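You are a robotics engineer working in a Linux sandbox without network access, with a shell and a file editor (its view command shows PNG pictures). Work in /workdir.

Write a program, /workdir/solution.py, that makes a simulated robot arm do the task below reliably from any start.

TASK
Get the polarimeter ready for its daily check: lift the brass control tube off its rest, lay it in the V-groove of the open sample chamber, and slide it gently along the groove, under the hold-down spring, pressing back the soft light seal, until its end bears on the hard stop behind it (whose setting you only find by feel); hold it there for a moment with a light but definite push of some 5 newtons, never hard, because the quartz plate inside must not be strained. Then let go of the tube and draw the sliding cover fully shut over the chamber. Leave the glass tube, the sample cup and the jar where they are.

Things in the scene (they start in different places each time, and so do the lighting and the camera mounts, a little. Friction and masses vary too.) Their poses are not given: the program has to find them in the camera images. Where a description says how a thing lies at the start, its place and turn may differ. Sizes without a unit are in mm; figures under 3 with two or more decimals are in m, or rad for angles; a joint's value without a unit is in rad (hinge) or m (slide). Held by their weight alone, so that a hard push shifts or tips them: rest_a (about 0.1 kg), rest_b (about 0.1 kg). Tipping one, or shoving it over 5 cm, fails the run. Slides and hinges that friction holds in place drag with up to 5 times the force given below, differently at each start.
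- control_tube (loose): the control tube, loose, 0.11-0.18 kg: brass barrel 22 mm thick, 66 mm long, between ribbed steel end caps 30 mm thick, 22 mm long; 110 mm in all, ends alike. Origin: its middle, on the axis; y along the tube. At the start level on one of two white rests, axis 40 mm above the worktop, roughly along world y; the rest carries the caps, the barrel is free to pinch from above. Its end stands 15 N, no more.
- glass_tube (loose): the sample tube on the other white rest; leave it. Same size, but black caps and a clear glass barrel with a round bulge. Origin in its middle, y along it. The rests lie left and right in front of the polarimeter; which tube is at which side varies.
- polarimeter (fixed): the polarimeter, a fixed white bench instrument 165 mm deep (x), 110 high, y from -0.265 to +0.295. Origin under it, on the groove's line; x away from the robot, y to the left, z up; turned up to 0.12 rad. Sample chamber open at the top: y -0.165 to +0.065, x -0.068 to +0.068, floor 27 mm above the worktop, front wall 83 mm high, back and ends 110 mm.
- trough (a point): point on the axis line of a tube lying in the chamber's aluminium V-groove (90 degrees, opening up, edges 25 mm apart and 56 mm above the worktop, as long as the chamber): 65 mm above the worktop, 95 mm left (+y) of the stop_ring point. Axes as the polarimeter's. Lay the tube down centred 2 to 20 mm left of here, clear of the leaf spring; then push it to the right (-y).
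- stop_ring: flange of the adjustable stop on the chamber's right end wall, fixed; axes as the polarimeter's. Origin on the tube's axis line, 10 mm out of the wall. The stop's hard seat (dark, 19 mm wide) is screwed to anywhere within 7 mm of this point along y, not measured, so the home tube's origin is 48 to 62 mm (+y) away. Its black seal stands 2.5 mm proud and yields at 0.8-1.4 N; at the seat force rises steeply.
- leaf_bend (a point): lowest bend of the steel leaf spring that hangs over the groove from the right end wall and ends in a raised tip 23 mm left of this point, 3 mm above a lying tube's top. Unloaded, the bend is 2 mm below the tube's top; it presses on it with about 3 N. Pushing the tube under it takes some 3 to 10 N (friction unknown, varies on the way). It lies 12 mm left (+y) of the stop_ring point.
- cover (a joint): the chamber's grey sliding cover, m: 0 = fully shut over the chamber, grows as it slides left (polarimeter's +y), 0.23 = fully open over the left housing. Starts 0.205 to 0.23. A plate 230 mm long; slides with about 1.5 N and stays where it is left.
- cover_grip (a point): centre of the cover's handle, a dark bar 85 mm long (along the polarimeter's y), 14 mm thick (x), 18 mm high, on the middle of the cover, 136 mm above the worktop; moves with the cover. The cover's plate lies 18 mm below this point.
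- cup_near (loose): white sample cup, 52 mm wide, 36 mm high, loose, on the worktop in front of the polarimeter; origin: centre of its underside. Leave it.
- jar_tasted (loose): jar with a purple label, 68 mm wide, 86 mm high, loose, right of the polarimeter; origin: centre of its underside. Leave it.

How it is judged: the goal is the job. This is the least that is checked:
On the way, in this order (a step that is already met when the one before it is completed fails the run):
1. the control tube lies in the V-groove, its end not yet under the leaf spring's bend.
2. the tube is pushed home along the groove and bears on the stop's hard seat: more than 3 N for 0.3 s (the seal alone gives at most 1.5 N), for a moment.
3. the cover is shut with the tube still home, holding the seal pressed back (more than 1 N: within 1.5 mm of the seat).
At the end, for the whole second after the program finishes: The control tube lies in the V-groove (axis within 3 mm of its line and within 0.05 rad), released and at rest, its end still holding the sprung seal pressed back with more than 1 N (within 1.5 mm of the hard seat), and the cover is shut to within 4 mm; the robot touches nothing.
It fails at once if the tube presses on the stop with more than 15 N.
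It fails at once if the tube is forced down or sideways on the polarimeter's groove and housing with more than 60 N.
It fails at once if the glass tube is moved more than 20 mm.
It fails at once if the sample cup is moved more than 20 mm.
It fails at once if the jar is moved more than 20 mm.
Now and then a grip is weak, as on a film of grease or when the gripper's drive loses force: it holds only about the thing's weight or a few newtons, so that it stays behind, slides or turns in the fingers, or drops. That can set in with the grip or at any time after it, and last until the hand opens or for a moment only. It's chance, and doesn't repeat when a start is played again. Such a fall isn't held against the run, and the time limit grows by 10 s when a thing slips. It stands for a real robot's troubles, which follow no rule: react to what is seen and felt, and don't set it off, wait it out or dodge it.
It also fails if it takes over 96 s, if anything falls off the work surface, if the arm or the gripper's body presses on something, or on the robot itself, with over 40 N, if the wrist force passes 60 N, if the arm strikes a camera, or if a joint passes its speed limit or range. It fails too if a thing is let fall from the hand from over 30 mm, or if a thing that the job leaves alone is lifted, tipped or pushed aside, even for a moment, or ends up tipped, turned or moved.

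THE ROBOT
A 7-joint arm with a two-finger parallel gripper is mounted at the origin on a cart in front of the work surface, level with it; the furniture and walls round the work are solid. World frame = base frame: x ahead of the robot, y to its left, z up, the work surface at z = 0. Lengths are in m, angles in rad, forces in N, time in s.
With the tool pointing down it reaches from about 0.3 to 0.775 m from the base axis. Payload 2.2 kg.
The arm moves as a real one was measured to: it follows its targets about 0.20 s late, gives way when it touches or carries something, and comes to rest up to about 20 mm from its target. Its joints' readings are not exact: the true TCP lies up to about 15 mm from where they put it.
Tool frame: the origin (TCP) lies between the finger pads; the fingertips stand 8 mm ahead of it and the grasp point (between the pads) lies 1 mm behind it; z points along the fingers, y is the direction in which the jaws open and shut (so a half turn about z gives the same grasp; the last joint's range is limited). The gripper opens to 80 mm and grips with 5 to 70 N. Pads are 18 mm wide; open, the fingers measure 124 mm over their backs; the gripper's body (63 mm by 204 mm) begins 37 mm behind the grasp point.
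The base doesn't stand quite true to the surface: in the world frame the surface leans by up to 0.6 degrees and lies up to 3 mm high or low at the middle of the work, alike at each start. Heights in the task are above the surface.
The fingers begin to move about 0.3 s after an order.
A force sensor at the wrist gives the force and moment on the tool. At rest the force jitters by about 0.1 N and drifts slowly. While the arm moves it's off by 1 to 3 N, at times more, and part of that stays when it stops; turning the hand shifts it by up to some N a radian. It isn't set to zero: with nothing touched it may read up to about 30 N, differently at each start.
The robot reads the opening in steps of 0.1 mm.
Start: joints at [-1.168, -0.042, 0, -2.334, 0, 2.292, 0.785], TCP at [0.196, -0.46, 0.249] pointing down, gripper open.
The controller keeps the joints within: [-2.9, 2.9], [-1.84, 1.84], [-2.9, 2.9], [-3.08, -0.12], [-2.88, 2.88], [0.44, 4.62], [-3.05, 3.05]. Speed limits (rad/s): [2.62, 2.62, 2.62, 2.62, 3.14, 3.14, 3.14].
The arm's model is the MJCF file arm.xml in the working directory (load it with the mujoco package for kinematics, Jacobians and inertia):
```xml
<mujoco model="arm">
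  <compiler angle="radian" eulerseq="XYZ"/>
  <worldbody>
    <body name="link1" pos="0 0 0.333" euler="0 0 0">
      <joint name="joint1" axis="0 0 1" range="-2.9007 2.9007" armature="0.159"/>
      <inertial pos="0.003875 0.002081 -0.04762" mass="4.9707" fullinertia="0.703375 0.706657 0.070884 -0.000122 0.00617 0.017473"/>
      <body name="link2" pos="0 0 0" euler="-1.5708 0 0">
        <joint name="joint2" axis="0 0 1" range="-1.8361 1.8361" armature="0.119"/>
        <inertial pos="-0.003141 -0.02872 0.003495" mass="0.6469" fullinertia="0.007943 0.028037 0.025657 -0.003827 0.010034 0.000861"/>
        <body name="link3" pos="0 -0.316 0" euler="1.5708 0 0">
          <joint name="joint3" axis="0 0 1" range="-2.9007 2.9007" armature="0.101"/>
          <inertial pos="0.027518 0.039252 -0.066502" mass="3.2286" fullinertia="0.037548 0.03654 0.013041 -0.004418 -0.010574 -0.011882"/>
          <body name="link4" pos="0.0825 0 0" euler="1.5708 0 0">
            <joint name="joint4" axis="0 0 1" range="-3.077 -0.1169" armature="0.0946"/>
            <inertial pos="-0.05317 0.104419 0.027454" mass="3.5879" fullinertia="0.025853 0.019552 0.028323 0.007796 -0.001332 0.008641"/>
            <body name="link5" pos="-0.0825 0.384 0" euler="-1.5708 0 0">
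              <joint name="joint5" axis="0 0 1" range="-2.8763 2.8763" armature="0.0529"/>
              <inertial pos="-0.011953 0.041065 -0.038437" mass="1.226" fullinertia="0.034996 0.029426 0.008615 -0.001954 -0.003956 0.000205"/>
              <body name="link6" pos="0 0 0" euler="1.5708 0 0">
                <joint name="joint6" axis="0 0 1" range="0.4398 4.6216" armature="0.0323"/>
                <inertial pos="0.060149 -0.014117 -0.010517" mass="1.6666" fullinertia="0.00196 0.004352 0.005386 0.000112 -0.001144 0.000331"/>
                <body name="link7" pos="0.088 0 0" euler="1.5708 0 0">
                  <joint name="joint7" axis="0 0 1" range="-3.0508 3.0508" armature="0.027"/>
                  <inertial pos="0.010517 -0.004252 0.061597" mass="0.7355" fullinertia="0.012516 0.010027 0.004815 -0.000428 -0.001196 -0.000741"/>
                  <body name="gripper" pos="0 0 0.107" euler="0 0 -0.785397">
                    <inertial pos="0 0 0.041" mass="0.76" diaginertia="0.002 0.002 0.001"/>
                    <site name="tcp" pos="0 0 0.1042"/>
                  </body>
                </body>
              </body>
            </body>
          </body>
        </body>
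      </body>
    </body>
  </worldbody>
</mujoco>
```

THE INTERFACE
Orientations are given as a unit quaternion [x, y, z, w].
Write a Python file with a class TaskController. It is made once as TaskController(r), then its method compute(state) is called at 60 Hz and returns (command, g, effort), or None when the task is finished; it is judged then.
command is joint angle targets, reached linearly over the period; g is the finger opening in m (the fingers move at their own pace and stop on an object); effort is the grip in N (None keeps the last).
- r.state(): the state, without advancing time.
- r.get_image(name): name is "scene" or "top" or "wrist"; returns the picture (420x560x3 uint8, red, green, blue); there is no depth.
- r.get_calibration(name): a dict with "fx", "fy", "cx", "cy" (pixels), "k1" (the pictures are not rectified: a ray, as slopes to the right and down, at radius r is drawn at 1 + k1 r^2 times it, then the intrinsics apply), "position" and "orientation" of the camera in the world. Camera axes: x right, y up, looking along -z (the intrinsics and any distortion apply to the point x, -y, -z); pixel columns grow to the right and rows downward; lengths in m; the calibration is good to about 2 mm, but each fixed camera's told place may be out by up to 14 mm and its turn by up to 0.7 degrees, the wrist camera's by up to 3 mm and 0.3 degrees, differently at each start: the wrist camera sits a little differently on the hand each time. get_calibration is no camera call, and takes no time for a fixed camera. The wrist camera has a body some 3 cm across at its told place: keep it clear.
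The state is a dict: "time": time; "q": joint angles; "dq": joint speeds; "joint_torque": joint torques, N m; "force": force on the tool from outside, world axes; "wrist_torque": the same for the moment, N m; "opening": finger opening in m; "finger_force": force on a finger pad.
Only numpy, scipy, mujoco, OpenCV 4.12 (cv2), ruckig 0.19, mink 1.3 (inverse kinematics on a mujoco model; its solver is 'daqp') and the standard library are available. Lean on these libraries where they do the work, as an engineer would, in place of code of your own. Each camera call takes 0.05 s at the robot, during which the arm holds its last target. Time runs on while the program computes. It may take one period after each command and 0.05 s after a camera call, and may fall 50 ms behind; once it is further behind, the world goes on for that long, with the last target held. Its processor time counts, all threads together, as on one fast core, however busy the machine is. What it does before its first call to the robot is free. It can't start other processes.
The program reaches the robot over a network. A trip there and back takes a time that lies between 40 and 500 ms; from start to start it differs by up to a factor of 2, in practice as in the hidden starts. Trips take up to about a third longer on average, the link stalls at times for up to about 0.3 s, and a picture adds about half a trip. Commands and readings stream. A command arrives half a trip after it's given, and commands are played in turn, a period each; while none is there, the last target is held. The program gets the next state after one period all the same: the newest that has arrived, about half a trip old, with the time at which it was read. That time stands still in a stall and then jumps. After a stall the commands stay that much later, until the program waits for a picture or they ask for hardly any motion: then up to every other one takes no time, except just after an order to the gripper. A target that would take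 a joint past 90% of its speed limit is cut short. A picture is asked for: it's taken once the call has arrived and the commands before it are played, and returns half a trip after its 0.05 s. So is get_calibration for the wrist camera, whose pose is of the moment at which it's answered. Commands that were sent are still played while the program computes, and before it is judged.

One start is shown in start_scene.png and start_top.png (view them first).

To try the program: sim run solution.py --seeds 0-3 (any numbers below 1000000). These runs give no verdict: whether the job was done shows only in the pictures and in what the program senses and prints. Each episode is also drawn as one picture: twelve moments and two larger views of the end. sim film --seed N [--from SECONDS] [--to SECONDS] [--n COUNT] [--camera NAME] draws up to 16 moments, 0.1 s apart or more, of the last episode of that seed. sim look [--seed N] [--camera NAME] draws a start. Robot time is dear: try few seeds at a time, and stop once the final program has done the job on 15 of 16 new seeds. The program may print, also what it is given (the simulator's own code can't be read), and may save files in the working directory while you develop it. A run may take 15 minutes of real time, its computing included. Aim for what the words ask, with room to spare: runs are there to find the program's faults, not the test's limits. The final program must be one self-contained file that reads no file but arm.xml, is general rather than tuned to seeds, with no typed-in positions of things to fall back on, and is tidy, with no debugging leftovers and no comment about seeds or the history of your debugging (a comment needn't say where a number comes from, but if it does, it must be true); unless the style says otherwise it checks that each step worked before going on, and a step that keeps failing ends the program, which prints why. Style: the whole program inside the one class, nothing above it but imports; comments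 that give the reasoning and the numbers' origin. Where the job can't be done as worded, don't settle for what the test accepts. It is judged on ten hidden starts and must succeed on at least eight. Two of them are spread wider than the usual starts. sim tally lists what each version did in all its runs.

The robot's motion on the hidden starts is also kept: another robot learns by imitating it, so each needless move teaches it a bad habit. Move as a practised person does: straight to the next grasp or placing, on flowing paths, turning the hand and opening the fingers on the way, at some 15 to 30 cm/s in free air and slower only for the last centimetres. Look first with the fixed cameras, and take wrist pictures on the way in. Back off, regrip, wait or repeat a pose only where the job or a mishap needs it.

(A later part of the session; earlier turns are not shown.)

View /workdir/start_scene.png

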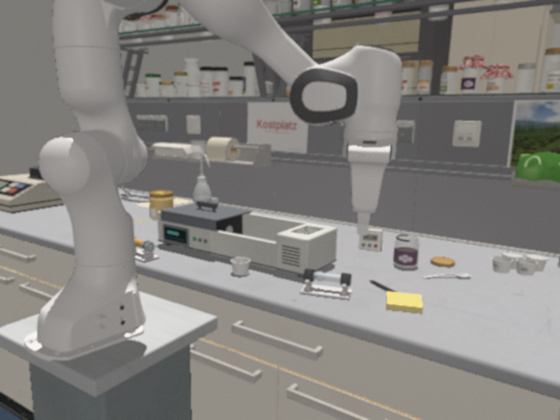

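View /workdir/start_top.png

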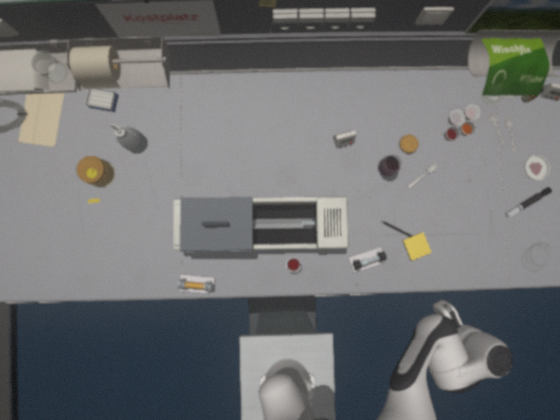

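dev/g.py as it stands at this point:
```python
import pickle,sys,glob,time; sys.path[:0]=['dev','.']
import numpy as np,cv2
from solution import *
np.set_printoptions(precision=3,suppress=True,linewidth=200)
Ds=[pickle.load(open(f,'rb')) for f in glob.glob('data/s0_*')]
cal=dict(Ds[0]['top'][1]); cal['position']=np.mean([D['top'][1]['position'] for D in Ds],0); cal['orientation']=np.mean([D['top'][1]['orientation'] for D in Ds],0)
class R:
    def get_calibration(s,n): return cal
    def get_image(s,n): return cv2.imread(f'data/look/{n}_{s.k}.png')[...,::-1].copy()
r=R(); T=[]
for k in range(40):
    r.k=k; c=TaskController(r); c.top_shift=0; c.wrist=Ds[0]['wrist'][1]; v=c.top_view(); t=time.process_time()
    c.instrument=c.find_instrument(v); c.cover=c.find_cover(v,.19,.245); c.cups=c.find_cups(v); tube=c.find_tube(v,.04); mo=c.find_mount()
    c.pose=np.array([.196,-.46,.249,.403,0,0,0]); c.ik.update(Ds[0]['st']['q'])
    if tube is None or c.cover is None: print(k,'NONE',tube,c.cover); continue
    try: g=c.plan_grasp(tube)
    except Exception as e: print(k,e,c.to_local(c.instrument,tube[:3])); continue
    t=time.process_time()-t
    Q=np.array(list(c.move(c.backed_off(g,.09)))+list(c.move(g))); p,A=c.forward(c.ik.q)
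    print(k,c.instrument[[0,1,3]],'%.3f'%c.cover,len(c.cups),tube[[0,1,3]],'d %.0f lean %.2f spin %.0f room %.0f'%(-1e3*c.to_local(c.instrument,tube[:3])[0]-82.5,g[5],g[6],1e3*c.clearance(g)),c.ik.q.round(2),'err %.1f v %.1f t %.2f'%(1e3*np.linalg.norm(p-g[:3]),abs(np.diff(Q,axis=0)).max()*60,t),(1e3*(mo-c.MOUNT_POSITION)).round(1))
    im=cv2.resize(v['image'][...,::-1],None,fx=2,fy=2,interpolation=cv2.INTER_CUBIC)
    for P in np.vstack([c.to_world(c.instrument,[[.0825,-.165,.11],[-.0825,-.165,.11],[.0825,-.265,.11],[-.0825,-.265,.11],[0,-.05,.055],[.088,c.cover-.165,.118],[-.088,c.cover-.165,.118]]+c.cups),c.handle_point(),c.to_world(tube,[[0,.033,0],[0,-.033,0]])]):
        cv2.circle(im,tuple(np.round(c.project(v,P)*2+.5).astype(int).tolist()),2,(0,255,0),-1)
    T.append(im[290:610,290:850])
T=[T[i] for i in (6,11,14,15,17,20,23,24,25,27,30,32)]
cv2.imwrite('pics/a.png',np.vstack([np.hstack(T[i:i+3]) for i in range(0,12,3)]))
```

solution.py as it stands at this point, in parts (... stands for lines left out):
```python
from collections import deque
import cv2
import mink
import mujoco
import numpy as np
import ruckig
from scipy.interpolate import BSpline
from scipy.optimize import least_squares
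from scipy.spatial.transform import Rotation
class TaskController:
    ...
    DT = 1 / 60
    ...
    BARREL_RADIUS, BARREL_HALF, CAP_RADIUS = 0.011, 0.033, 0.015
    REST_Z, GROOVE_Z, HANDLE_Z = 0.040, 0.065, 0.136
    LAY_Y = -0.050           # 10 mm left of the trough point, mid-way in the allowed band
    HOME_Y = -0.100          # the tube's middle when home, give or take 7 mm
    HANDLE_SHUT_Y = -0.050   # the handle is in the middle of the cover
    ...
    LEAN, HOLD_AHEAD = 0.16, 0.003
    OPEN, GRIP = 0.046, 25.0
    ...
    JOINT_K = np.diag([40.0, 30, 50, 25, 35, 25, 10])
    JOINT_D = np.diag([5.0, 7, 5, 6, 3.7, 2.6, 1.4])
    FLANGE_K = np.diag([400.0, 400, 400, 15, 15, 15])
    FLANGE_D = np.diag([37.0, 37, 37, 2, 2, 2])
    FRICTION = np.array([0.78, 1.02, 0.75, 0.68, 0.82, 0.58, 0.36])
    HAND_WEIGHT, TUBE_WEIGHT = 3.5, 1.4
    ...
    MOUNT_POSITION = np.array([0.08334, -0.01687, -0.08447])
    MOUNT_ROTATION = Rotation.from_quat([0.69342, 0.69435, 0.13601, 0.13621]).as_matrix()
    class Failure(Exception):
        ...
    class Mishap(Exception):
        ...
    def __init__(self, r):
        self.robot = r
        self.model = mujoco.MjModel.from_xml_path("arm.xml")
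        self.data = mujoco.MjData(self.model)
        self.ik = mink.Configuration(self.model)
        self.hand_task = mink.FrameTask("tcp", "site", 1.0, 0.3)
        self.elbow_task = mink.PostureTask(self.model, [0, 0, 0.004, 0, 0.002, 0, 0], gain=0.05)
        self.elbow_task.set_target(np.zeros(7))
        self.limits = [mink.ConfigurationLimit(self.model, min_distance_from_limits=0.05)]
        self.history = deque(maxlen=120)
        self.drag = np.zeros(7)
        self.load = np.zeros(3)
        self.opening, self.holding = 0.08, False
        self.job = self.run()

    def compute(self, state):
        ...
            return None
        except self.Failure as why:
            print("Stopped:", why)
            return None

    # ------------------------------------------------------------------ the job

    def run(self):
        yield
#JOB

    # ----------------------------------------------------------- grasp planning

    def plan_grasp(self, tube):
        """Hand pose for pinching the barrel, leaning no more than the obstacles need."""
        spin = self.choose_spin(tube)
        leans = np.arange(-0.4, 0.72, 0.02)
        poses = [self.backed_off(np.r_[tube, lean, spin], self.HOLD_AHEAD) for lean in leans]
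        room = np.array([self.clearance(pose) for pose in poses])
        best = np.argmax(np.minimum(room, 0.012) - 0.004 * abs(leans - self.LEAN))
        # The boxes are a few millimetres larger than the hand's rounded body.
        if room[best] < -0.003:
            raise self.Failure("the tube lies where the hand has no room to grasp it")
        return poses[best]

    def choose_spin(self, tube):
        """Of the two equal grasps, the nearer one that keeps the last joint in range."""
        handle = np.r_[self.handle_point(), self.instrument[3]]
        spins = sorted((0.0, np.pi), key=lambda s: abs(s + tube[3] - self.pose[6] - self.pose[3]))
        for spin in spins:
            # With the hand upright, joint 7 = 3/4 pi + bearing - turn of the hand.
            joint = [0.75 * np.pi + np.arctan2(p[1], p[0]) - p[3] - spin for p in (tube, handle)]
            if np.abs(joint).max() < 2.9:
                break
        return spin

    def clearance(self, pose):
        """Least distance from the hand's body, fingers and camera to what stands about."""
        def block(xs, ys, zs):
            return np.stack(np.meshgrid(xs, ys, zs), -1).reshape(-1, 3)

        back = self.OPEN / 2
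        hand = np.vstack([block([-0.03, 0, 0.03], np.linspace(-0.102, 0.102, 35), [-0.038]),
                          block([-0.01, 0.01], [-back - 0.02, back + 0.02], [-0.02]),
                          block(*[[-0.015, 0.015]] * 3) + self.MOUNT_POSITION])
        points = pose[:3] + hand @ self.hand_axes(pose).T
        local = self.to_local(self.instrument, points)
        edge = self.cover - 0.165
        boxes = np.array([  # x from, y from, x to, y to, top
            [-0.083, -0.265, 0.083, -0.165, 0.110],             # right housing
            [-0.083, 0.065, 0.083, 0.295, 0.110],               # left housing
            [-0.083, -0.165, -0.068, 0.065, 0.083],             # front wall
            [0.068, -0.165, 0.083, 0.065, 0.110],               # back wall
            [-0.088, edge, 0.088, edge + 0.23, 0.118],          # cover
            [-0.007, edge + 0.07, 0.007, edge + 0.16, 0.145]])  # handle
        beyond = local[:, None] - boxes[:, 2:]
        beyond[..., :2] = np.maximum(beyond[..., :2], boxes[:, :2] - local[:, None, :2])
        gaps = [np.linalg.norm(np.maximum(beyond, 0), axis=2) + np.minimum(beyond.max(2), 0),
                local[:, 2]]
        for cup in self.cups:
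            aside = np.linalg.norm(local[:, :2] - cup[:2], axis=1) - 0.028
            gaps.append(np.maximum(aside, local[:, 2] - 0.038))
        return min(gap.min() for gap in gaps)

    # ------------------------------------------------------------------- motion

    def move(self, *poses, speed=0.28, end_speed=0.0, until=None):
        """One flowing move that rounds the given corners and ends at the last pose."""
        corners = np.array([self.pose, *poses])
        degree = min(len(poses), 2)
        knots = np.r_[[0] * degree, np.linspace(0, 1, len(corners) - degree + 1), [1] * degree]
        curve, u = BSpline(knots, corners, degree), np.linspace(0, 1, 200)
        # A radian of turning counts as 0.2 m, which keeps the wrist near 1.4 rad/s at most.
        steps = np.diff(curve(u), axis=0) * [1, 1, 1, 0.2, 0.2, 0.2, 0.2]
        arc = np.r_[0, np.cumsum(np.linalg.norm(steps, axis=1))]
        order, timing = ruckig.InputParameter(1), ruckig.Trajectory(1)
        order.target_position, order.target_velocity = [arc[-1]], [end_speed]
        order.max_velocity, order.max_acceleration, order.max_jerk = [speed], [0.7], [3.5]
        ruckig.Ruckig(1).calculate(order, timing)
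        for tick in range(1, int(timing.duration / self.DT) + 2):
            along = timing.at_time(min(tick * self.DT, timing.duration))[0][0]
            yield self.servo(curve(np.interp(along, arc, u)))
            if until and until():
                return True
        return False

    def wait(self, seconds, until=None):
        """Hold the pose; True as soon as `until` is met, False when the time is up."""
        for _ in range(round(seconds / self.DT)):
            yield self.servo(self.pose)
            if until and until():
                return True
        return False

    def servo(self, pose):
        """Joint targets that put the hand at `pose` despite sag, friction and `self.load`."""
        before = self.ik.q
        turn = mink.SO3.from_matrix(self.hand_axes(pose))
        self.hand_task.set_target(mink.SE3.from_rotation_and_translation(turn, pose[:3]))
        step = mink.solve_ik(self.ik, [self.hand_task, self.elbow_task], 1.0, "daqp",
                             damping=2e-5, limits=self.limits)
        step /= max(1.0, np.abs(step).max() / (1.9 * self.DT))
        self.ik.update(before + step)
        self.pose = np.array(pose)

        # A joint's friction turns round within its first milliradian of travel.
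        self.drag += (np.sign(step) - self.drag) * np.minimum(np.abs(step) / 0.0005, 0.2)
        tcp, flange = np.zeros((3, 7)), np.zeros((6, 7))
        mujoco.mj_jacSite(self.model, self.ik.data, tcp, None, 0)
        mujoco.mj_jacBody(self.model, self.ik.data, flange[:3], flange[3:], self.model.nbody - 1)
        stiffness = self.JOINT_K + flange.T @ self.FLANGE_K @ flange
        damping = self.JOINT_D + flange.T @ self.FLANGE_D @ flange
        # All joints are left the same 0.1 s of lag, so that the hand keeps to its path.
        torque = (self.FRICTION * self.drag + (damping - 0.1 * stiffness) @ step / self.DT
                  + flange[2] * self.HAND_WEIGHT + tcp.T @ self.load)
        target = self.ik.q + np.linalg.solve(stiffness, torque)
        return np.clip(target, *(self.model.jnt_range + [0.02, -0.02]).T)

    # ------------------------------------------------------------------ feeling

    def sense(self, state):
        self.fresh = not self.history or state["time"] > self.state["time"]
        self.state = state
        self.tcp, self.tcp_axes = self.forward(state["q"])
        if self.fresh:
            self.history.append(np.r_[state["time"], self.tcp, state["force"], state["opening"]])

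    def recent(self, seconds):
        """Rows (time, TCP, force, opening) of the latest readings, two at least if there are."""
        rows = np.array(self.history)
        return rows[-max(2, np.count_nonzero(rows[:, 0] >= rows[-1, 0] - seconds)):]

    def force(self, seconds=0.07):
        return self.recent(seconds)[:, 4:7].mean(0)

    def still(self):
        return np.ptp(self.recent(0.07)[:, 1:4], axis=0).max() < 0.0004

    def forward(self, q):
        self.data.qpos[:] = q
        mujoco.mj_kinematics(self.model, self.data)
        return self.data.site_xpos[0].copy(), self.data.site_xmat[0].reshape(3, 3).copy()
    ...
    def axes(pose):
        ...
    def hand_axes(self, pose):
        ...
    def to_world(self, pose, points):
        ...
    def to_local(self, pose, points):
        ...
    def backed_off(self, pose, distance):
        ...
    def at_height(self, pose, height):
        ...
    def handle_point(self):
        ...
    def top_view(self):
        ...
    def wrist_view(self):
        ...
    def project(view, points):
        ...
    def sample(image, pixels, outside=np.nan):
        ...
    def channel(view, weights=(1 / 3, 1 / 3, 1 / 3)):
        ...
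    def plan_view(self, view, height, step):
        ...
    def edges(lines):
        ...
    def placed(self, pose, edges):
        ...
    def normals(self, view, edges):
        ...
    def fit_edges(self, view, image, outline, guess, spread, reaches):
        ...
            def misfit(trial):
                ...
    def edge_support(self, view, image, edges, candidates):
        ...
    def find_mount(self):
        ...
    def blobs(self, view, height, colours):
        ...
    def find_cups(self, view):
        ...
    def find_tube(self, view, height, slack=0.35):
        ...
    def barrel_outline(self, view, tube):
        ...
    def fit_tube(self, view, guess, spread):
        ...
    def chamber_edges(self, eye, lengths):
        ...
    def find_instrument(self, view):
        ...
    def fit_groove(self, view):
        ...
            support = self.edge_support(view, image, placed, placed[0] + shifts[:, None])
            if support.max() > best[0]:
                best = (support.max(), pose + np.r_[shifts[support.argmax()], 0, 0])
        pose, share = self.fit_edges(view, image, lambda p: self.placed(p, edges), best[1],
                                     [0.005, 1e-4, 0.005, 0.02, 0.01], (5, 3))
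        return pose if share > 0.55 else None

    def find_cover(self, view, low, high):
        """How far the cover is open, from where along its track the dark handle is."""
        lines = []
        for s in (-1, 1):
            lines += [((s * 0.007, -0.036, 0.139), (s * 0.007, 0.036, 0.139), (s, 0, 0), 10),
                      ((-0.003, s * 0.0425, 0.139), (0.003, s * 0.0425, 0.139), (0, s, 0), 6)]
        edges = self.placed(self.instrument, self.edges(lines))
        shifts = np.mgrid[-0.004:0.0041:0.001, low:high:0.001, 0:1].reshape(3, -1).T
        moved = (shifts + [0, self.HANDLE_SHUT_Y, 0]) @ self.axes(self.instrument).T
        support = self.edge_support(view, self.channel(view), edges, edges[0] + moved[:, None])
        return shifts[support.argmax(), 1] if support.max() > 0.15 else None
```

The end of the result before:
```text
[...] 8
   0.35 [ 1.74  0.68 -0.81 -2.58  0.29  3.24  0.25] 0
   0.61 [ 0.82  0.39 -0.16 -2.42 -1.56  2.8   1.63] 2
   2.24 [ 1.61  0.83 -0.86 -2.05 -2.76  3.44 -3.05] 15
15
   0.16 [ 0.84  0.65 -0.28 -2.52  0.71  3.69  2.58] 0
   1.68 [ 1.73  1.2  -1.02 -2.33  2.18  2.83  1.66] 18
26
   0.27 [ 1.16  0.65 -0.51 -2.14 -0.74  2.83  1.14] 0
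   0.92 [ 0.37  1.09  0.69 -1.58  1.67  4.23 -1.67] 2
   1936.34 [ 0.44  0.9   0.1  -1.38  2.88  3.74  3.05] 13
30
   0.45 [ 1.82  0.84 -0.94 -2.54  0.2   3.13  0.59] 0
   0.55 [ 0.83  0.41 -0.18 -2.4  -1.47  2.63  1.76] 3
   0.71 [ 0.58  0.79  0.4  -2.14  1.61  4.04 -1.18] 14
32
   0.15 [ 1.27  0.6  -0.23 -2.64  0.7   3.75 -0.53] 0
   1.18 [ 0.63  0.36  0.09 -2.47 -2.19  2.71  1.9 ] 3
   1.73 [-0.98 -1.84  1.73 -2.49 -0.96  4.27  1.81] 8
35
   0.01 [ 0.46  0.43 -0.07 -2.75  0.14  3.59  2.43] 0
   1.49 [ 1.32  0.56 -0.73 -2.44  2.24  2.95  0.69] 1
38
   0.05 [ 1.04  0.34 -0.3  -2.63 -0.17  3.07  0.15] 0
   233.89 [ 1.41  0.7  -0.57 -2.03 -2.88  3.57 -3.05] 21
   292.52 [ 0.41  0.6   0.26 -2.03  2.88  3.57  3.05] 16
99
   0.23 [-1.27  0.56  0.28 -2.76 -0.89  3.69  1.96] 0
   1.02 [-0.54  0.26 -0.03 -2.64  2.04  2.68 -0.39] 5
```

```bash
cd /workdir; cat > dev/ed.py <<'E'
def sub(a,b,f='/workdir/solution.py'):
    s=open(f).read(); assert s.count(a)==1,(s.count(a),a); open(f,'w').write(s.replace(a,b))
def between(a,b,new,f='/workdir/solution.py'):
    s=open(f).read(); i=s.index(a); j=s.index(b,i) if b else len(s); open(f,'w').write(s[:i]+new+s[j:])
E
cat > dev/p1.py <<'E'
from ed import *
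sub('''        self.hand_task = mink.FrameTask("tcp", "site", 1.0, 0.3)
        self.elbow_task = mink.PostureTask(self.model, [0, 0, 0.004, 0, 0.002, 0, 0], gain=0.05)
        self.elbow_task.set_target(np.zeros(7))
''','''        self.hand_task = mink.FrameTask("tcp", "site", 20.0, 1.0)
        self.posture_task = mink.PostureTask(self.model, [0.25, 0.25, 0.5, 0.25, 0.25, 0.25, 0.25])
''')
between('    def move(self','    def wait(','''    def move(self, *poses, speed=0.28, end_speed=0.0, until=None):
        """One flowing move that rounds the given corners and ends at the last pose.

        Brakes and returns True if `until` is met on the way.
        """
        # A radian of turning counts as 0.15 m, which keeps the wrist under 2 rad/s.
        metric = np.array([1, 1, 1, 0.15, 0.15, 0.15, 0.15])
        corners = [self.pose]
        for pose in poses:
            # With control points at most 0.14 m apart no corner is cut by much.
            pieces = 1 + int(np.linalg.norm((pose - corners[-1]) * metric) / 0.14)
            corners += list(np.linspace(corners[-1], pose, pieces + 1)[1:])
        degree = min(len(corners) - 1, 2)
        knots = np.r_[[0] * degree, np.linspace(0, 1, len(corners) - degree + 1), [1] * degree]
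        curve, u = BSpline(knots, np.array(corners), degree), np.linspace(0, 1, 200)
        arc = np.r_[0, np.cumsum(np.linalg.norm(np.diff(curve(u), axis=0) * metric, axis=1))]

        order, timing = ruckig.InputParameter(1), ruckig.Trajectory(1)
        order.target_position, order.target_velocity = [arc[-1]], [end_speed]
        order.max_velocity, order.max_acceleration, order.max_jerk = [speed], [0.7], [3.5]
        start = self.ik.q
        goal = self.posture(poses[-1]) if arc[-1] > 0.12 else None
        if goal is not None:
            order.max_velocity = [min(speed, 1.3 * arc[-1] / np.abs(goal - start).max())]
        ruckig.Ruckig(1).calculate(order, timing)

        time, pace, met = 0.0, 1.0, False
        while time < timing.duration and pace > 0:
            time = min(time + pace * self.DT, timing.duration)
            along = timing.at_time(time)[0][0]
            guide = None if goal is None else start + (goal - start) * along / arc[-1]
            yield self.servo(curve(np.interp(along, arc, u)), guide)
            met = met or bool(until and until())
            pace -= 0.1 * met
        return met

    def posture(self, pose):
        """Joint angles for `pose` with the elbow and forearm twisted least.

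        A leaning hand is close to the wrist's singularity, where following the
        pose alone would wind the arm up; long moves are steered to this posture.
        """
        axes, bearing = self.hand_axes(pose), np.arctan2(pose[1], pose[0])

        def misfit(q):
            tcp, tcp_axes = self.forward(q)
            return np.r_[1000 * (tcp - pose[:3]), 100 * (tcp_axes - axes).ravel(), q[2], 0.7 * q[4]]

        upright = [bearing, 0.4, 0, -2.4, 0, 3.0, 0.75 * np.pi + bearing - pose[3] - pose[6]]
        low, high = (self.model.jnt_range + [0.06, -0.06]).T
        return least_squares(misfit, np.clip(upright, low + 0.01, high - 0.01),
                             bounds=(low, high), ftol=1e-3, max_nfev=40).x

''')
sub('def servo(self, pose):','def servo(self, pose, guide=None):')
sub('''        step = mink.solve_ik(self.ik, [self.hand_task, self.elbow_task], 1.0, "daqp",
                             damping=2e-5, limits=self.limits)
''','''        self.posture_task.set_target(before if guide is None else guide)
        step = mink.solve_ik(self.ik, [self.hand_task, self.posture_task], 1.0, "daqp",
                             limits=self.limits)
''')
sub('''        target = self.ik.q + np''','''        self.compliance = tcp @ np.linalg.solve(stiffness, tcp.T)
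        target = self.ik.q + np''')
between('    def find_cover(',None,'''    def find_cover(self, view, low, high):
        """How far the cover is open, from its dark handle and its edge over the chamber."""
        lines = []
        for s in (-1, 1):
            lines += [((s * 0.007, -0.036, 0.139), (s * 0.007, 0.036, 0.139), (s, 0, 0), 10),
                      ((-0.003, s * 0.0425, 0.139), (0.003, s * 0.0425, 0.139), (0, s, 0), 5),
                      ((s * 0.025, -0.115, 0.116), (s * 0.055, -0.115, 0.116), (0, 1, 0), 5)]
        edges = self.placed(self.instrument, self.edges(lines))
        shifts = np.mgrid[-0.004:0.0041:0.001, low:high:0.001, 0:1].reshape(3, -1).T
        moved = (shifts + [0, self.HANDLE_SHUT_Y, 0]) @ self.axes(self.instrument).T
        support = self.edge_support(view, self.channel(view), edges, edges[0] + moved[:, None])
        return shifts[support.argmax(), 1] if support.max() > 0.15 else None
''')
between('    def run(self)','    # ----------------------------------------------------------- grasp','''    def run(self):
        tube = self.survey()
        yield from self.pick(tube, True)
        yield from self.lay()
        yield from self.push_home()
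        yield from self.shut_cover()

    def survey(self):
        """Find everything roughly with the top camera; returns the tube's pose."""
        self.ik.update(self.state["q"])
        self.pose = np.r_[self.tcp, np.arctan2(self.tcp_axes[0, 0], -self.tcp_axes[1, 0]), 0, 0, 0]
        self.top_shift = np.zeros(3)
        view = self.top_view()
        self.instrument = self.find_instrument(view)
        self.cover = self.find_cover(view, 0.198, 0.238)
        self.cups = self.find_cups(view)
        tube = self.find_tube(view, self.REST_Z)
        if tube is None or self.cover is None:
            raise self.Failure("the brass tube or the cover's handle is not to be seen")
        self.wrist = self.robot.get_calibration("wrist")
        self.mount = self.find_mount()
        return tube

    def pick(self, rough, first):
        self.opening = self.OPEN
        look = self.backed_off(self.plan_grasp(rough), 0.085)
        yield from self.move(self.at_height(0.2 * self.pose + 0.8 * look, 0.19), look)
        yield from self.settle()
        view = self.wrist_view()
        tube = self.find_tube(view, rough[2])
        tube = self.fit_tube(view, tube, [0.01, 0.01, 0.01, 0.1, 0.005])
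        self.top_shift = tube[:3] - rough[:3]
        self.instrument[:3] += self.top_shift
        yield from self.move(self.plan_grasp(tube), speed=0.16)
        yield from self.grip(0.022)

    def settle(self):
        yield from self.wait(0.15)
        yield from self.wait(0.6, self.still)

    def grip(self, width):
        self.opening = 0.0
        yield from self.wait(2.0, lambda: self.state["opening"] < 0.004 or (
            self.state["finger_force"] > 0 and np.ptp(self.recent(0.08)[:, 7]) < 0.0002
            and self.state["opening"] < self.OPEN - 0.004))
        return abs(self.state["opening"] - width) < 0.003

    def over_groove(self, y, height):
        pose = np.r_[self.to_world(self.instrument, [0, y, self.GROOVE_Z + height]),
                     self.instrument[3:], self.LEAN, self.pose[6]]
        pose[:3] -= self.hand_axes(pose) @ self.held
        return pose

    def see_held(self, view):
        along = self.tcp_axes[:, 0] * np.sign(self.tcp_axes[1, 0])
        guess = np.r_[self.tcp + self.tcp_axes @ self.held, np.arctan2(-along[0], along[1]), np.arcsin(along[2])]
        tube = self.fit_tube(view, guess, [0.003, 0.01, 0.003, 0.01, 0.05])
        if tube is not None:
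            print("held", (tube[:3] - self.tcp) @ self.tcp_axes * 1e3, tube[3:] - guess[3:], "in groove", self.to_local(self.instrument, tube[:3]) * 1e3)

    def lay(self):
        self.held = np.array([0, 0, self.HOLD_AHEAD])
        self.load = np.array([0, 0, self.TUBE_WEIGHT])
        hover = self.over_groove(self.LAY_Y, 0.06)
        height = 0.178 if self.to_local(self.instrument, self.tcp)[1] > 0 else 0.16
        yield from self.move(self.at_height(self.backed_off(self.pose, 0.04), height),
                             self.at_height(hover, height), hover, speed=0.25)
        yield from self.settle()
        view = self.wrist_view()
        self.instrument = self.fit_groove(view)
        self.see_held(view)
        self.zero = self.force(0.3)
        yield from self.move(self.over_groove(self.LAY_Y, 0.004), speed=0.14, end_speed=0.012)
        up = self.axes(self.instrument)[:, 2]
        for tick in range(120):
            yield self.servo(self.pose - np.r_[up * 0.012 * self.DT, 0, 0, 0, 0])
            if tick > 20 and self.felt()[2] > 1.5:
                break

    def felt(self, seconds=0.07):
        return (self.force(seconds) - self.zero) @ self.axes(self.instrument)

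    def push_home(self):
        axes = self.axes(self.instrument)
        push = 0.0
        for tick in range(1200):
            felt = self.felt()
            y = self.to_local(self.instrument, self.tcp)[1]
            if felt[1] > 12 or y < -0.125:
                break
            step = np.interp(y, [-0.085, -0.07], [0.009, 0.025]) * self.DT * self.fresh
            give = axes[:, 1] @ self.compliance @ axes[:, 1]
            more = np.clip((felt[1] - push) * 0.08, -step / give, step / give)
            push += more
            self.load = axes @ [0, -push, self.TUBE_WEIGHT]
            shift = [0.0015 * felt[0] * self.DT, more * give - step, 0.0015 * (felt[2] - 2.2) * self.DT]
            yield self.servo(self.pose + np.r_[axes @ shift, 0, 0, 0, 0])
        yield from self.wait(0.5)
        self.see_held(self.wrist_view())
        for share in np.linspace(1, 0, 25):
            self.load = share * axes @ [0, -push, 0] + [0, 0, self.TUBE_WEIGHT]
            yield self.servo(self.pose)
        self.opening = self.OPEN
        yield from self.wait(1.5, lambda: self.state["opening"] > 0.034)
        self.see_held(self.wrist_view())
        self.load = np.zeros(3)

    def shut_cover(self):
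        grasp = np.r_[self.handle_point() + [0, 0, 0.002], self.instrument[3:], 0, self.pose[6]]
        yield from self.move(self.at_height(self.pose, 0.185), self.at_height(grasp, 0.185), grasp)
        yield from self.wait(0.4)
        self.wrist_view()
        self.zero = self.force(0.3)
        yield from self.grip(0.014)
        right = np.r_[-self.axes(self.instrument)[:, 1], 0, 0, 0, 0]
        yield from self.move(self.pose + right * (self.cover - 0.005), speed=0.16, end_speed=0.025)
        for tick in range(150):
            yield self.servo(self.pose + right * 0.025 * self.DT)
            if self.felt()[1] > 13:
                break
        yield from self.wait(0.3)
        self.wrist_view()
        yield from self.move(self.pose - right * 0.022)
        self.opening = self.OPEN
        yield from self.wait(1.5, lambda: self.state["opening"] > 0.024)
        yield from self.move(self.backed_off(self.pose, 0.06))
        yield from self.settle()
        self.wrist_view()

''')
E
python dev/p1.py
cat > dev/wrap.py <<'E'

import pickle as _pk, sys as _sys
_Base=TaskController
class TaskController(_Base):
    def __init__(s,r):
        super().__init__(r); s._log=[]; s._views=[]; np.set_printoptions(precision=4,suppress=True,linewidth=200)
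    def _phase(s):
        g=s.job; n=[]
        while g is not None and hasattr(g,'gi_code'): n.append(g.gi_code.co_name); g=g.gi_yieldfrom
        return '/'.join(n[1:])
    def _keep(s,v,kind):
        s._views.append(dict(v,kind=kind,by=_sys._getframe(2).f_code.co_name,t=s.state['time'],i=len(s._log),tcp=s.tcp,tcp_axes=s.tcp_axes,**{k:np.copy(getattr(s,k,0)) for k in ('instrument','held','cover','mount','pose')})); return v
    def wrist_view(s): return s._keep(super().wrist_view(),'wrist')
    def top_view(s): return s._keep(super().top_view(),'top')
    def fit_edges(s,view,image,outline,guess,*a):
        v,sh=super().fit_edges(view,image,outline,guess,*a)
        if VERBOSE: print('  %.1f'%s.state['time'],_sys._getframe(1).f_code.co_name,v,'d',((v-guess)*1e3).round(1),'%.2f'%sh)
        return v,sh
    def compute(s,st):
        out=None
        try:
            out=super().compute(st)
            if out is not None:
                out=s._inject(out)
                s._log.append(dict(st=st,cmd=out[0],g=out[1],pose=s.pose.copy(),q=s.ik.q,load=np.copy(s.load),ph=s._phase(),inst=s.instrument.copy(),zero=np.copy(getattr(s,'zero',s._log[0]['st']['force'] if s._log else st['force'])),tcp=s.tcp,axes=s.tcp_axes,ref=s.hand_axes(s.pose)))
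            return out
        finally:
            if out is None:
                f='/workdir/data/tmp_%d.pkl'%abs(int(s._views[0]['position'][0]*1e8)); _pk.dump((s._log,s._views),open(f,'wb')); print('LOG',f)
    def _inject(s,out): return out
E
cat > dev/run.sh <<'E'
#!/bin/bash
# usage: run.sh seeds [extra.py]
cd /workdir; (cat solution.py; echo "VERBOSE=${V:-1}"; cat dev/wrap.py $2) > dev/try.py
sim run dev/try.py --seeds $1 > dev/out.txt
awk '/^seed [0-9]+:/{s=$2; sub(":","",s)} /LOG/{print "mv " $2 " data/run_" s ".pkl"}' dev/out.txt | sh
grep -v -e LOG -e 'printed:' dev/out.txt | sed 's/(forces smoothed.*limit)//' | tee -a dev/all.txt
E
chmod +x dev/run.sh; OMP_NUM_THREADS=1 python dev/g.py | cut -c1-3,24-32,52-150
```

```text
0 [] 0.221 1096] d 151 lean 0.16 spin 0 room 52 [-0.77  0.35  0.09 -2.55  0.57  2.99  1.01] err 0.0 v 0.7 t 0.1
1 [] 0.233 3173] d 123 lean 0.16 spin 0 room 26 [-0.54  0.4   0.09 -2.48  0.41  2.99  1.32] err 0.0 v 0.6 t 0.1
2 [] 0.208 3062] d 62 lean 0.56 spin 0 room 13 [-0.25  0.37 -0.04 -2.43  2.34  2.87 -0.3 ] err 0.0 v 1.9 t 0.21
3 [] 0.227 2215] d 116 lean 0.16 spin 0 room 22 [-0.44  0.38  0.05 -2.54  0.18  3.08  1.99] err 0.0 v 1.2 t 0.1
4 [] 0.218 3238] d 88 lean 0.36 spin 0 room 12 [-0.67  0.5   0.28 -2.46  0.35  3.31  1.79] err 0.0 v 1.1 t 0.17
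5 [] 0.218 3539] d 130 lean 0.16 spin 3 room 27 [ 0.61  0.33 -0.07 -2.56 -0.6   2.93  0.89] err 0.0 v 1.4 t 0.1
6 [] 0.222 2229] d 131 lean 0.16 spin 3 room 28 [ 0.74  0.44 -0.09 -2.37 -0.37  2.9   0.46] err 0.0 v 0.8 t 0.1
7 [] 0.210 2675] d 125 lean 0.16 spin 0 room 35 [-0.48  0.41  0.08 -2.42  0.43  2.88  0.86] err 0.0 v 0.6 t 0.1
8 [.203 3 [ ] d 89 lean 0.52 spin 3 room 12 [ 1.25  0.46 -0.59 -2.42 -1.44  2.97  1.61] err 0.0 v 3.2 t 0.15 [0
9 [] 0.226 2] d 19 lean 0.16 spin 3 room 56 [ 0.82  0.49 -0.08 -2.29 -0.27  2.9   0.14] err 0.0 v 1.1 t 0.15 [-
10 4] 0.214 .092] d 64 lean 0.16 spin 0 room 18 [-0.6   0.43  0.07 -2.43  0.27  3.    1.65] err 0.0 v 0.8 t 0.1
11 7] 0.214 .334] d 159 lean 0.16 spin 3 room 56 [ 0.84  0.63 -0.08 -2.   -0.22  2.69  0.53] err 0.0 v 0.8 t 0.
12 7] 0.202 .629] d 101 lean 0.32 spin 0 room 13 [-0.46  0.47 -0.1  -2.48 -0.15  3.27  2.6 ] err 0.0 v 1.7 t 0.
13 8] 0.228 .138] d 139 lean 0.16 spin 0 room 45 [-0.39  0.35  0.07 -2.62  0.26  3.12  1.9 ] err 0.0 v 1.0 t 0.
14 4] 0.226 7] d 42 lean 0.16 spin 0 room 30 [ 0.64  0.56 -0.02 -2.16 -0.06  2.88  2.59] err 0.0 v 0.9 t 0.11 [
15 6] 0.230 .277] d 59 lean 0.66 spin 0 room 10 [ 0.89  0.66 -0.33 -2.54  0.66  3.68  2.64] err 0.0 v 2.5 t 0.1
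16 5] 0.205 .218] d 162 lean 0.16 spin 0 room 56 [-0.76  0.43  0.09 -2.39  0.39  2.9   1.08] err 0.0 v 0.6 t 0.
17 1] 0.233 1] d 155 lean 0.16 spin 0 room 56 [ 1.    0.44 -0.16 -2.41 -0.08  2.99  2.95] err 0.0 v 1.9 t 0.16 
18 7] 0.224 2] d 102 lean 0.40 spin 3 room 13 [ 0.42  0.44 -0.03 -2.32 -2.07  3.1   1.4 ] err 0.0 v 2.5 t 0.18 
19 2] 0.222 .316] d 176 lean 0.16 spin 3 room 56 [ 0.71  0.44 -0.09 -2.37 -0.38  2.89  0.53] err 0.0 v 0.8 t 0.
20 7] 0.225 3] d 175 lean 0.16 spin 0 room 56 [ 0.63  0.42 -0.02 -2.47 -0.07  3.05  2.53] err 0.0 v 0.9 t 0.16 
21 9] 0.211 .304] d 103 lean 0.16 spin 3 room 20 [ 0.74  0.5  -0.08 -2.25 -0.3   2.83  0.47] err 0.0 v 0.8 t 0.
22 3] 0.217 9] d 164 lean 0.16 spin 3 room 56 [ 0.78  0.45 -0.08 -2.38 -0.3   2.95  0.1 ] err 0.0 v 1.2 t 0.12 
23 8] 0.224 .355] d 118 lean 0.16 spin 0 room 20 [-0.36  0.38  0.09 -2.51  0.45  3.    1.28] err 0.0 v 0.6 t 0.
24 8] 0.208 .035] d 67 lean 0.16 spin 0 room 24 [-0.64  0.42  0.08 -2.44  0.33  2.99  1.5 ] err 0.0 v 0.7 t 0.1
25 8] 0.215 .097] d 122 lean 0.16 spin 0 room 26 [-0.48  0.36  0.09 -2.59  0.36  3.09  1.7 ] err 0.0 v 0.9 t 0.
26 2] 0.228 .47 ] d 49 lean 0.56 spin 3 room 13 [ 0.98  0.6  -0.33 -2.11 -0.98  2.74  1.31] err 0.0 v 1.8 t 0.1
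27 3] 0.220 .029] d 34 lean 0.16 spin 0 room 39 [-0.44  0.48  0.05 -2.32  0.17  2.95  1.82] err 0.0 v 0.8 t 0.1
28 8] 0.209 .229] d 93 lean 0.16 spin 0 room 13 [-0.24  0.4   0.07 -2.49  0.3   3.03  1.66] err 0.0 v 0.6 t 0.1
29 4] 0.222 .341] d 117 lean 0.16 spin 0 room 56 [-0.74  0.31  0.14 -2.68  0.55  3.14  1.53] err 0.0 v 1.1 t 0.
30 0.218 2 [7] d 71 lean 0.64 spin 3 room 12 [ 1.04  0.44 -0.39 -2.4  -1.41  2.71  1.75] err 0.0 v 2.1 t 0.16 [
31  ] 0.218 .131] d 126 lean 0.16 spin 0 room 28 [-0.42  0.38  0.09 -2.53  0.4   3.04  1.49] err 0.0 v 0.7 t 0.
32 4] 0.224 1] d 66 lean 0.64 spin 3 room 12 [ 0.72  0.36 -0.   -2.47 -2.2   2.73  1.93] err 0.0 v 5.0 t 0.17 [
33 9] 0.229 .02 ] d 63 lean 0.54 spin 0 room 13 [-0.33  0.39 -0.03 -2.4   2.23  2.89 -0.21] err 0.0 v 1.9 t 0.1
34 0.213 2 [d 71 lean 0.60 spin 3 room 13 [ 0.78  0.46 -0.18 -2.3  -1.99  2.86  1.77] err 0.0 v 3.0 t 0.16 [1.6
35 0.226 2 [d 94 lean 0.42 spin 0 room 12 [ 0.89  0.5  -0.61 -2.73 -0.43  3.61  3.  ] err 0.0 v 3.1 t 0.13 [ 1.
36 3] 0.218 .829] d 91 lean 0.30 spin 0 room 13 [-0.55  0.42  0.12 -2.38  0.76  2.8   0.36] err 0.0 v 0.6 t 0.1
37 3] 0.220 .615] d 156 lean 0.16 spin 0 room 56 [-0.68  0.29  0.03 -2.75  0.07  3.21  2.25] err 0.0 v 1.6 t 0.
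38 1] 0.211 .028] d 83 lean 0.16 spin 3 room 41 [ 0.75  0.33 -0.09 -2.59 -0.64  3.02  0.54] err 0.0 v 2.1 t 0.1
39 6] 0.222 .194] d 116 lean 0.16 spin 3 room 13 [ 0.76  0.39 -0.09 -2.46 -0.46  2.94  0.53] err 0.0 v 1.2 t 0.
```

```bash
cd /workdir; cat > dev/p2.py <<'E'
from ed import *
sub('''        self.posture_task = mink.PostureTask(self.model, [0.25, 0.25, 0.5, 0.25, 0.25, 0.25, 0.25])
''','''        self.guide_task = mink.PostureTask(self.model, [0.2, 0.1, 1.5, 0.1, 1.5, 0.2, 0.2])
        self.calm_task = mink.PostureTask(self.model, [0.1, 0.1, 0.25, 0.1, 0.15, 0.1, 0.1])
''')
sub('''        self.posture_task.set_target(before if guide is None else guide)
        step = mink.solve_ik(self.ik, [self.hand_task, self.posture_task], 1.0, "daqp",
                             limits=self.limits)
''','''        posture = self.calm_task if guide is None else self.guide_task
        posture.set_target(before if guide is None else guide)
        step = mink.solve_ik(self.ik, [self.hand_task, posture], 1.0, "daqp", limits=self.limits)
''')
sub('''        yield from self.move(self.at_height(0.2 * self.pose + 0.8 * look, 0.19), look)
''','''        yield from self.reach(look)
''')
sub('''    def posture(self''','''    def reach(self, pose):
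        """Go to `pose`; a long way is bowed over the instrument and round the robot's base."""
        if np.linalg.norm(pose[:2] - self.pose[:2]) < 0.08:
            return self.move(pose)
        middle = (self.pose + pose) / 2
        middle[:2] *= max(1, 0.40 / np.linalg.norm(middle[:2]))
        middle[2] = max(middle[2], self.instrument[2] + 0.2)
        return self.move(middle, pose)

    def posture(self''')
E
python dev/p2.py
cat > dev/k.py <<'E'
import pickle,sys,glob,time; sys.path[:0]=['dev','.']
import numpy as np,cv2
from solution import *
np.set_printoptions(precision=2,suppress=True,linewidth=200)
Ds=[pickle.load(open(f,'rb')) for f in glob.glob('data/s0_*')]
cal=dict(Ds[0]['top'][1]); cal['position']=np.mean([D['top'][1]['position'] for D in Ds],0); cal['orientation']=np.mean([D['top'][1]['orientation'] for D in Ds],0)
class R:
    def get_calibration(s,n): return cal if n=='top' else Ds[0]['wrist'][1]
    def get_image(s,n): return cv2.imread(f'data/look/{n}_{s.k}.png')[...,::-1].copy()
r=R()
for k in range(40):
    r.k=k; c=TaskController(r); c.sense(Ds[0]['st']); tube=c.survey(); g=c.plan_grasp(tube); out='%2d lean %.2f sp %.0f'%(k,g[5],g[6])
    def do(gen):
        global out
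        Q=[];E=[];C=[];P=[]; t=time.process_time()
        for i,q in enumerate(gen):
            if i==0: t=time.process_time()-t
            Q.append(q); p,A=c.forward(c.ik.q); E.append(Rotation.from_matrix(A@c.hand_axes(c.pose).T).magnitude()); P.append(abs(A[2,0]))
            if i%4==0:
                h=c.hand_axes; c.hand_axes=lambda _:A; C.append(c.clearance(np.r_[p,0,0,0,0])); c.hand_axes=h
        out+=' | T%.1f v%.1f p%.2f e%.3f c%2.0f %2.0fms'%(len(Q)/60,abs(np.diff(Q,axis=0)).max()*60,max(P),E[-1],min(C)*1e3,t*1e3)
    do(c.reach(c.backed_off(g,.085))); do(c.move(g,speed=.16)); q=c.ik.q
    c.held=np.array([0,0,.003]); hover=c.over_groove(c.LAY_Y,.06); h=.178
    do(c.move(c.at_height(c.backed_off(c.pose,.04),h),c.at_height(hover,h),hover,speed=.25))
    print(out,q[[2,4,6]])
E
OMP_NUM_THREADS=1 python dev/k.py
```

```text
 0 lean 0.16 sp 0 | T1.4 v1.6 p0.00 e0.000 c97  8ms | T1.0 v0.6 p0.00 e0.000 c52  1ms | T2.4 v0.9 p0.03 e0.000 c52  6ms [0.1  0.55 1.02]
 1 lean 0.16 sp 0 | T1.8 v1.6 p0.00 e0.000 c81  8ms | T1.0 v0.5 p0.00 e0.000 c26  1ms | T2.0 v0.8 p0.02 e0.000 c26  6ms [0.09 0.4  1.33]
 2 lean 0.56 sp 0 | T2.1 v1.6 p0.10 e0.000 c92 12ms | T1.0 v0.6 p0.00 e0.000 c13  1ms | T2.5 v1.5 p0.11 e0.000 c13  5ms [-0.03  2.34 -0.3 ]
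 3 lean 0.16 sp 0 | T2.0 v1.6 p0.02 e0.000 c83  8ms | T1.0 v0.6 p0.00 e0.000 c22  1ms | T2.0 v1.0 p0.02 e0.000 c22  9ms [0.05 0.17 2.  ]
 4 lean 0.36 sp 0 | T2.0 v1.6 p0.06 e0.000 c93  9ms | T1.0 v0.6 p0.00 e0.000 c12  1ms | T1.9 v1.2 p0.02 e0.000 c12  5ms [0.25 0.22 1.91]
 5 lean 0.16 sp 3 | T3.9 v1.6 p0.08 e0.000 c74  8ms | T1.0 v0.5 p0.00 e0.000 c27  1ms | T2.3 v1.2 p0.02 e0.000 c27  6ms [-0.08 -0.59  0.88]
 6 lean 0.16 sp 3 | T4.0 v1.6 p0.07 e0.000 c75  8ms | T1.0 v0.5 p0.00 e0.000 c28  1ms | T2.5 v0.7 p0.01 e0.000 c28  7ms [-0.09 -0.36  0.45]
 7 lean 0.16 sp 0 | T1.9 v1.6 p0.00 e0.000 c84  9ms | T1.0 v0.5 p0.00 e0.000 c35  1ms | T2.5 v1.2 p0.02 e0.000 c35  7ms [0.09 0.42 0.87]
 8 lean 0.52 sp 3 | T4.0 v1.6 p0.30 e0.000 c96 18ms | T1.0 v0.6 p0.00 e0.000 c12  1ms | T2.6 v1.5 p0.07 e0.000 c12  6ms [-0.44 -1.5   1.63]
 9 lean 0.16 sp 3 | T4.2 v1.6 p0.07 e0.000 c61  8ms | T1.0 v0.5 p0.00 e0.000 c56  1ms | T3.3 v0.7 p0.01 e0.000 c53  6ms [-0.08 -0.26  0.14]
10 lean 0.16 sp 0 | T1.8 v1.6 p0.01 e0.000 c69  8ms | T1.0 v0.5 p0.00 e0.000 c18  1ms | T2.3 v0.7 p0.02 e0.000 c18  6ms [0.08 0.26 1.65]
11 lean 0.16 sp 3 | T4.4 v1.6 p0.08 e0.000 c101 10ms | T1.0 v0.4 p0.00 e0.000 c56  1ms | T3.2 v0.6 p0.02 e0.000 c53  7ms [-0.08 -0.22  0.52]
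12 lean 0.32 sp 0 | T2.0 v1.6 p0.11 e0.000 c89  9ms | T1.0 v0.6 p0.00 e0.000 c13  1ms | T2.2 v0.8 p0.01 e0.000 c13  5ms [-0.1  -0.13  2.58]
13 lean 0.16 sp 0 | T2.0 v1.6 p0.02 e0.000 c99  6ms | T1.0 v0.6 p0.00 e0.000 c45  1ms | T2.0 v1.1 p0.03 e0.000 c45  7ms [0.07 0.26 1.91]
14 lean 0.16 sp 0 | T3.7 v1.6 p0.04 e0.000 c69  9ms | T1.0 v0.4 p0.00 e0.000 c30  1ms | T3.0 v0.6 p0.01 e0.000 c30  7ms [-0.02 -0.06  2.58]
15 lean 0.66 sp 0 | T3.0 v1.6 p0.03 e0.000 c74 19ms | T1.0 v0.7 p0.00 e0.000 c10  1ms | T2.1 v1.0 p0.15 e0.000 c10  5ms [-0.14  0.8   2.45]
16 lean 0.16 sp 0 | T1.5 v1.7 p0.00 e0.000 c140  9ms | T1.0 v0.5 p0.00 e0.000 c56  1ms | T2.9 v0.8 p0.02 e0.000 c53  7ms [0.09 0.38 1.09]
17 lean 0.16 sp 0 | T3.8 v1.6 p0.04 e0.000 c88  9ms | T1.0 v0.5 p0.00 e0.000 c56  1ms | T3.0 v0.8 p0.03 e0.000 c53  5ms [-0.15 -0.09  2.96]
18 lean 0.40 sp 3 | T3.8 v1.6 p0.24 e0.000 c89 16ms | T1.0 v1.4 p0.00 e0.000 c13  1ms | T2.1 v1.4 p0.09 e0.000 c13  8ms [-0.03 -2.08  1.41]
19 lean 0.16 sp 3 | T4.0 v1.6 p0.08 e0.000 c106 10ms | T1.0 v0.5 p0.00 e0.000 c56  1ms | T2.6 v0.8 p0.01 e0.000 c53  6ms [-0.09 -0.37  0.53]
20 lean 0.16 sp 0 | T3.5 v1.6 p0.05 e0.000 c114  5ms | T1.0 v0.5 p0.00 e0.000 c56  1ms | T3.0 v0.8 p0.02 e0.000 c53  8ms [-0.02 -0.07  2.52]
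21 lean 0.16 sp 3 | T4.1 v1.6 p0.08 e0.000 c70  9ms | T1.0 v0.4 p0.00 e0.000 c20  1ms | T2.9 v0.7 p0.01 e0.000 c20  6ms [-0.09 -0.29  0.47]
22 lean 0.16 sp 3 | T4.1 v1.6 p0.06 e0.000 c105  8ms | T1.0 v0.5 p0.00 e0.000 c56  1ms | T3.1 v0.7 p0.02 e0.000 c53  7ms [-0.08 -0.29  0.09]
23 lean 0.16 sp 0 | T2.1 v1.6 p0.00 e0.000 c78  9ms | T1.0 v0.5 p0.00 e0.000 c20  1ms | T2.1 v1.0 p0.04 e0.000 c20  6ms [0.1  0.44 1.29]
24 lean 0.16 sp 0 | T1.7 v1.6 p0.00 e0.000 c72  9ms | T1.0 v0.5 p0.00 e0.000 c24  1ms | T2.4 v0.7 p0.01 e0.000 c24  5ms [0.09 0.32 1.51]
25 lean 0.16 sp 0 | T1.9 v1.6 p0.01 e0.000 c81  8ms | T1.0 v0.6 p0.00 e0.000 c26  1ms | T2.2 v0.9 p0.04 e0.000 c26  6ms [0.09 0.35 1.7 ]
26 lean 0.56 sp 3 | T4.2 v1.6 p0.30 e0.000 c82 20ms | T1.0 v0.4 p0.00 e0.000 c13  1ms | T2.9 v1.1 p0.06 e0.000 c13  9ms [-0.33 -0.98  1.31]
27 lean 0.16 sp 0 | T2.1 v1.6 p0.01 e0.000 c76 10ms | T1.0 v0.5 p0.00 e0.000 c39  1ms | T2.4 v0.7 p0.01 e0.000 c39 10ms [0.06 0.17 1.83]
28 lean 0.16 sp 0 | T2.3 v1.6 p0.01 e0.000 c96  9ms | T1.0 v0.5 p0.00 e0.000 c13  1ms | T1.9 v1.2 p0.02 e0.000 c13  7ms [0.08 0.29 1.67]
29 lean 0.16 sp 0 | T1.6 v1.6 p0.00 e0.000 c98  8ms | T1.0 v0.8 p0.00 e0.000 c56  1ms | T2.5 v1.0 p0.06 e0.000 c53  7ms [0.14 0.57 1.51]
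30 lean 0.64 sp 3 | T4.0 v1.6 p0.34 e0.000 c80 18ms | T1.0 v0.5 p0.00 e0.000 c12  1ms | T2.4 v1.6 p0.05 e0.000 c12  6ms [-0.47 -1.39  1.74]
31 lean 0.16 sp 0 | T2.0 v1.6 p0.00 e0.000 c82  6ms | T1.0 v0.6 p0.00 e0.000 c28  1ms | T2.1 v0.8 p0.03 e0.000 c28  5ms [0.09 0.39 1.5 ]
32 lean 0.64 sp 3 | T4.0 v1.6 p0.40 e0.000 c78 12ms | T1.0 v0.6 p0.00 e0.000 c12  1ms | T2.4 v1.5 p0.06 e0.000 c12  7ms [ 0.   -2.2   1.93]
33 lean 0.54 sp 0 | T2.0 v1.6 p0.09 e0.000 c91 16ms | T1.0 v0.6 p0.00 e0.000 c13  1ms | T2.5 v1.5 p0.11 e0.000 c13  9ms [-0.04  2.23 -0.21]
34 lean 0.60 sp 3 | T4.0 v1.6 p0.37 e0.000 c86 19ms | T1.0 v0.6 p0.00 e0.000 c13  1ms | T2.6 v1.5 p0.10 e0.000 c13  6ms [-0.37 -2.01  1.84]
35 lean 0.42 sp 0 | T2.9 v1.6 p0.02 e0.000 c75 14ms | T1.0 v0.9 p0.00 e0.000 c12  1ms | T2.0 v1.2 p0.05 e0.000 c12  5ms [-0.02  0.18  2.4 ]
36 lean 0.30 sp 0 | T1.9 v1.6 p0.00 e0.000 c86 12ms | T1.0 v0.5 p0.00 e0.000 c13  1ms | T2.5 v1.5 p0.03 e0.000 c13  7ms [0.13 0.76 0.36]
37 lean 0.16 sp 0 | T1.8 v1.6 p0.04 e0.000 c101  8ms | T1.0 v0.7 p0.00 e0.000 c56  1ms | T2.4 v1.0 p0.02 e0.000 c53  7ms [0.04 0.09 2.24]
38 lean 0.16 sp 3 | T4.0 v1.6 p0.06 e0.000 c64  9ms | T1.0 v0.6 p0.00 e0.000 c41  1ms | T2.9 v0.9 p0.04 e0.000 c41  7ms [-0.1  -0.63  0.53]
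39 lean 0.16 sp 3 | T4.0 v1.6 p0.07 e0.000 c68 10ms | T1.0 v0.5 p0.00 e0.000 c13  1ms | T2.5 v0.8 p0.01 e0.000 c13  6ms [-0.09 -0.45  0.52]
```

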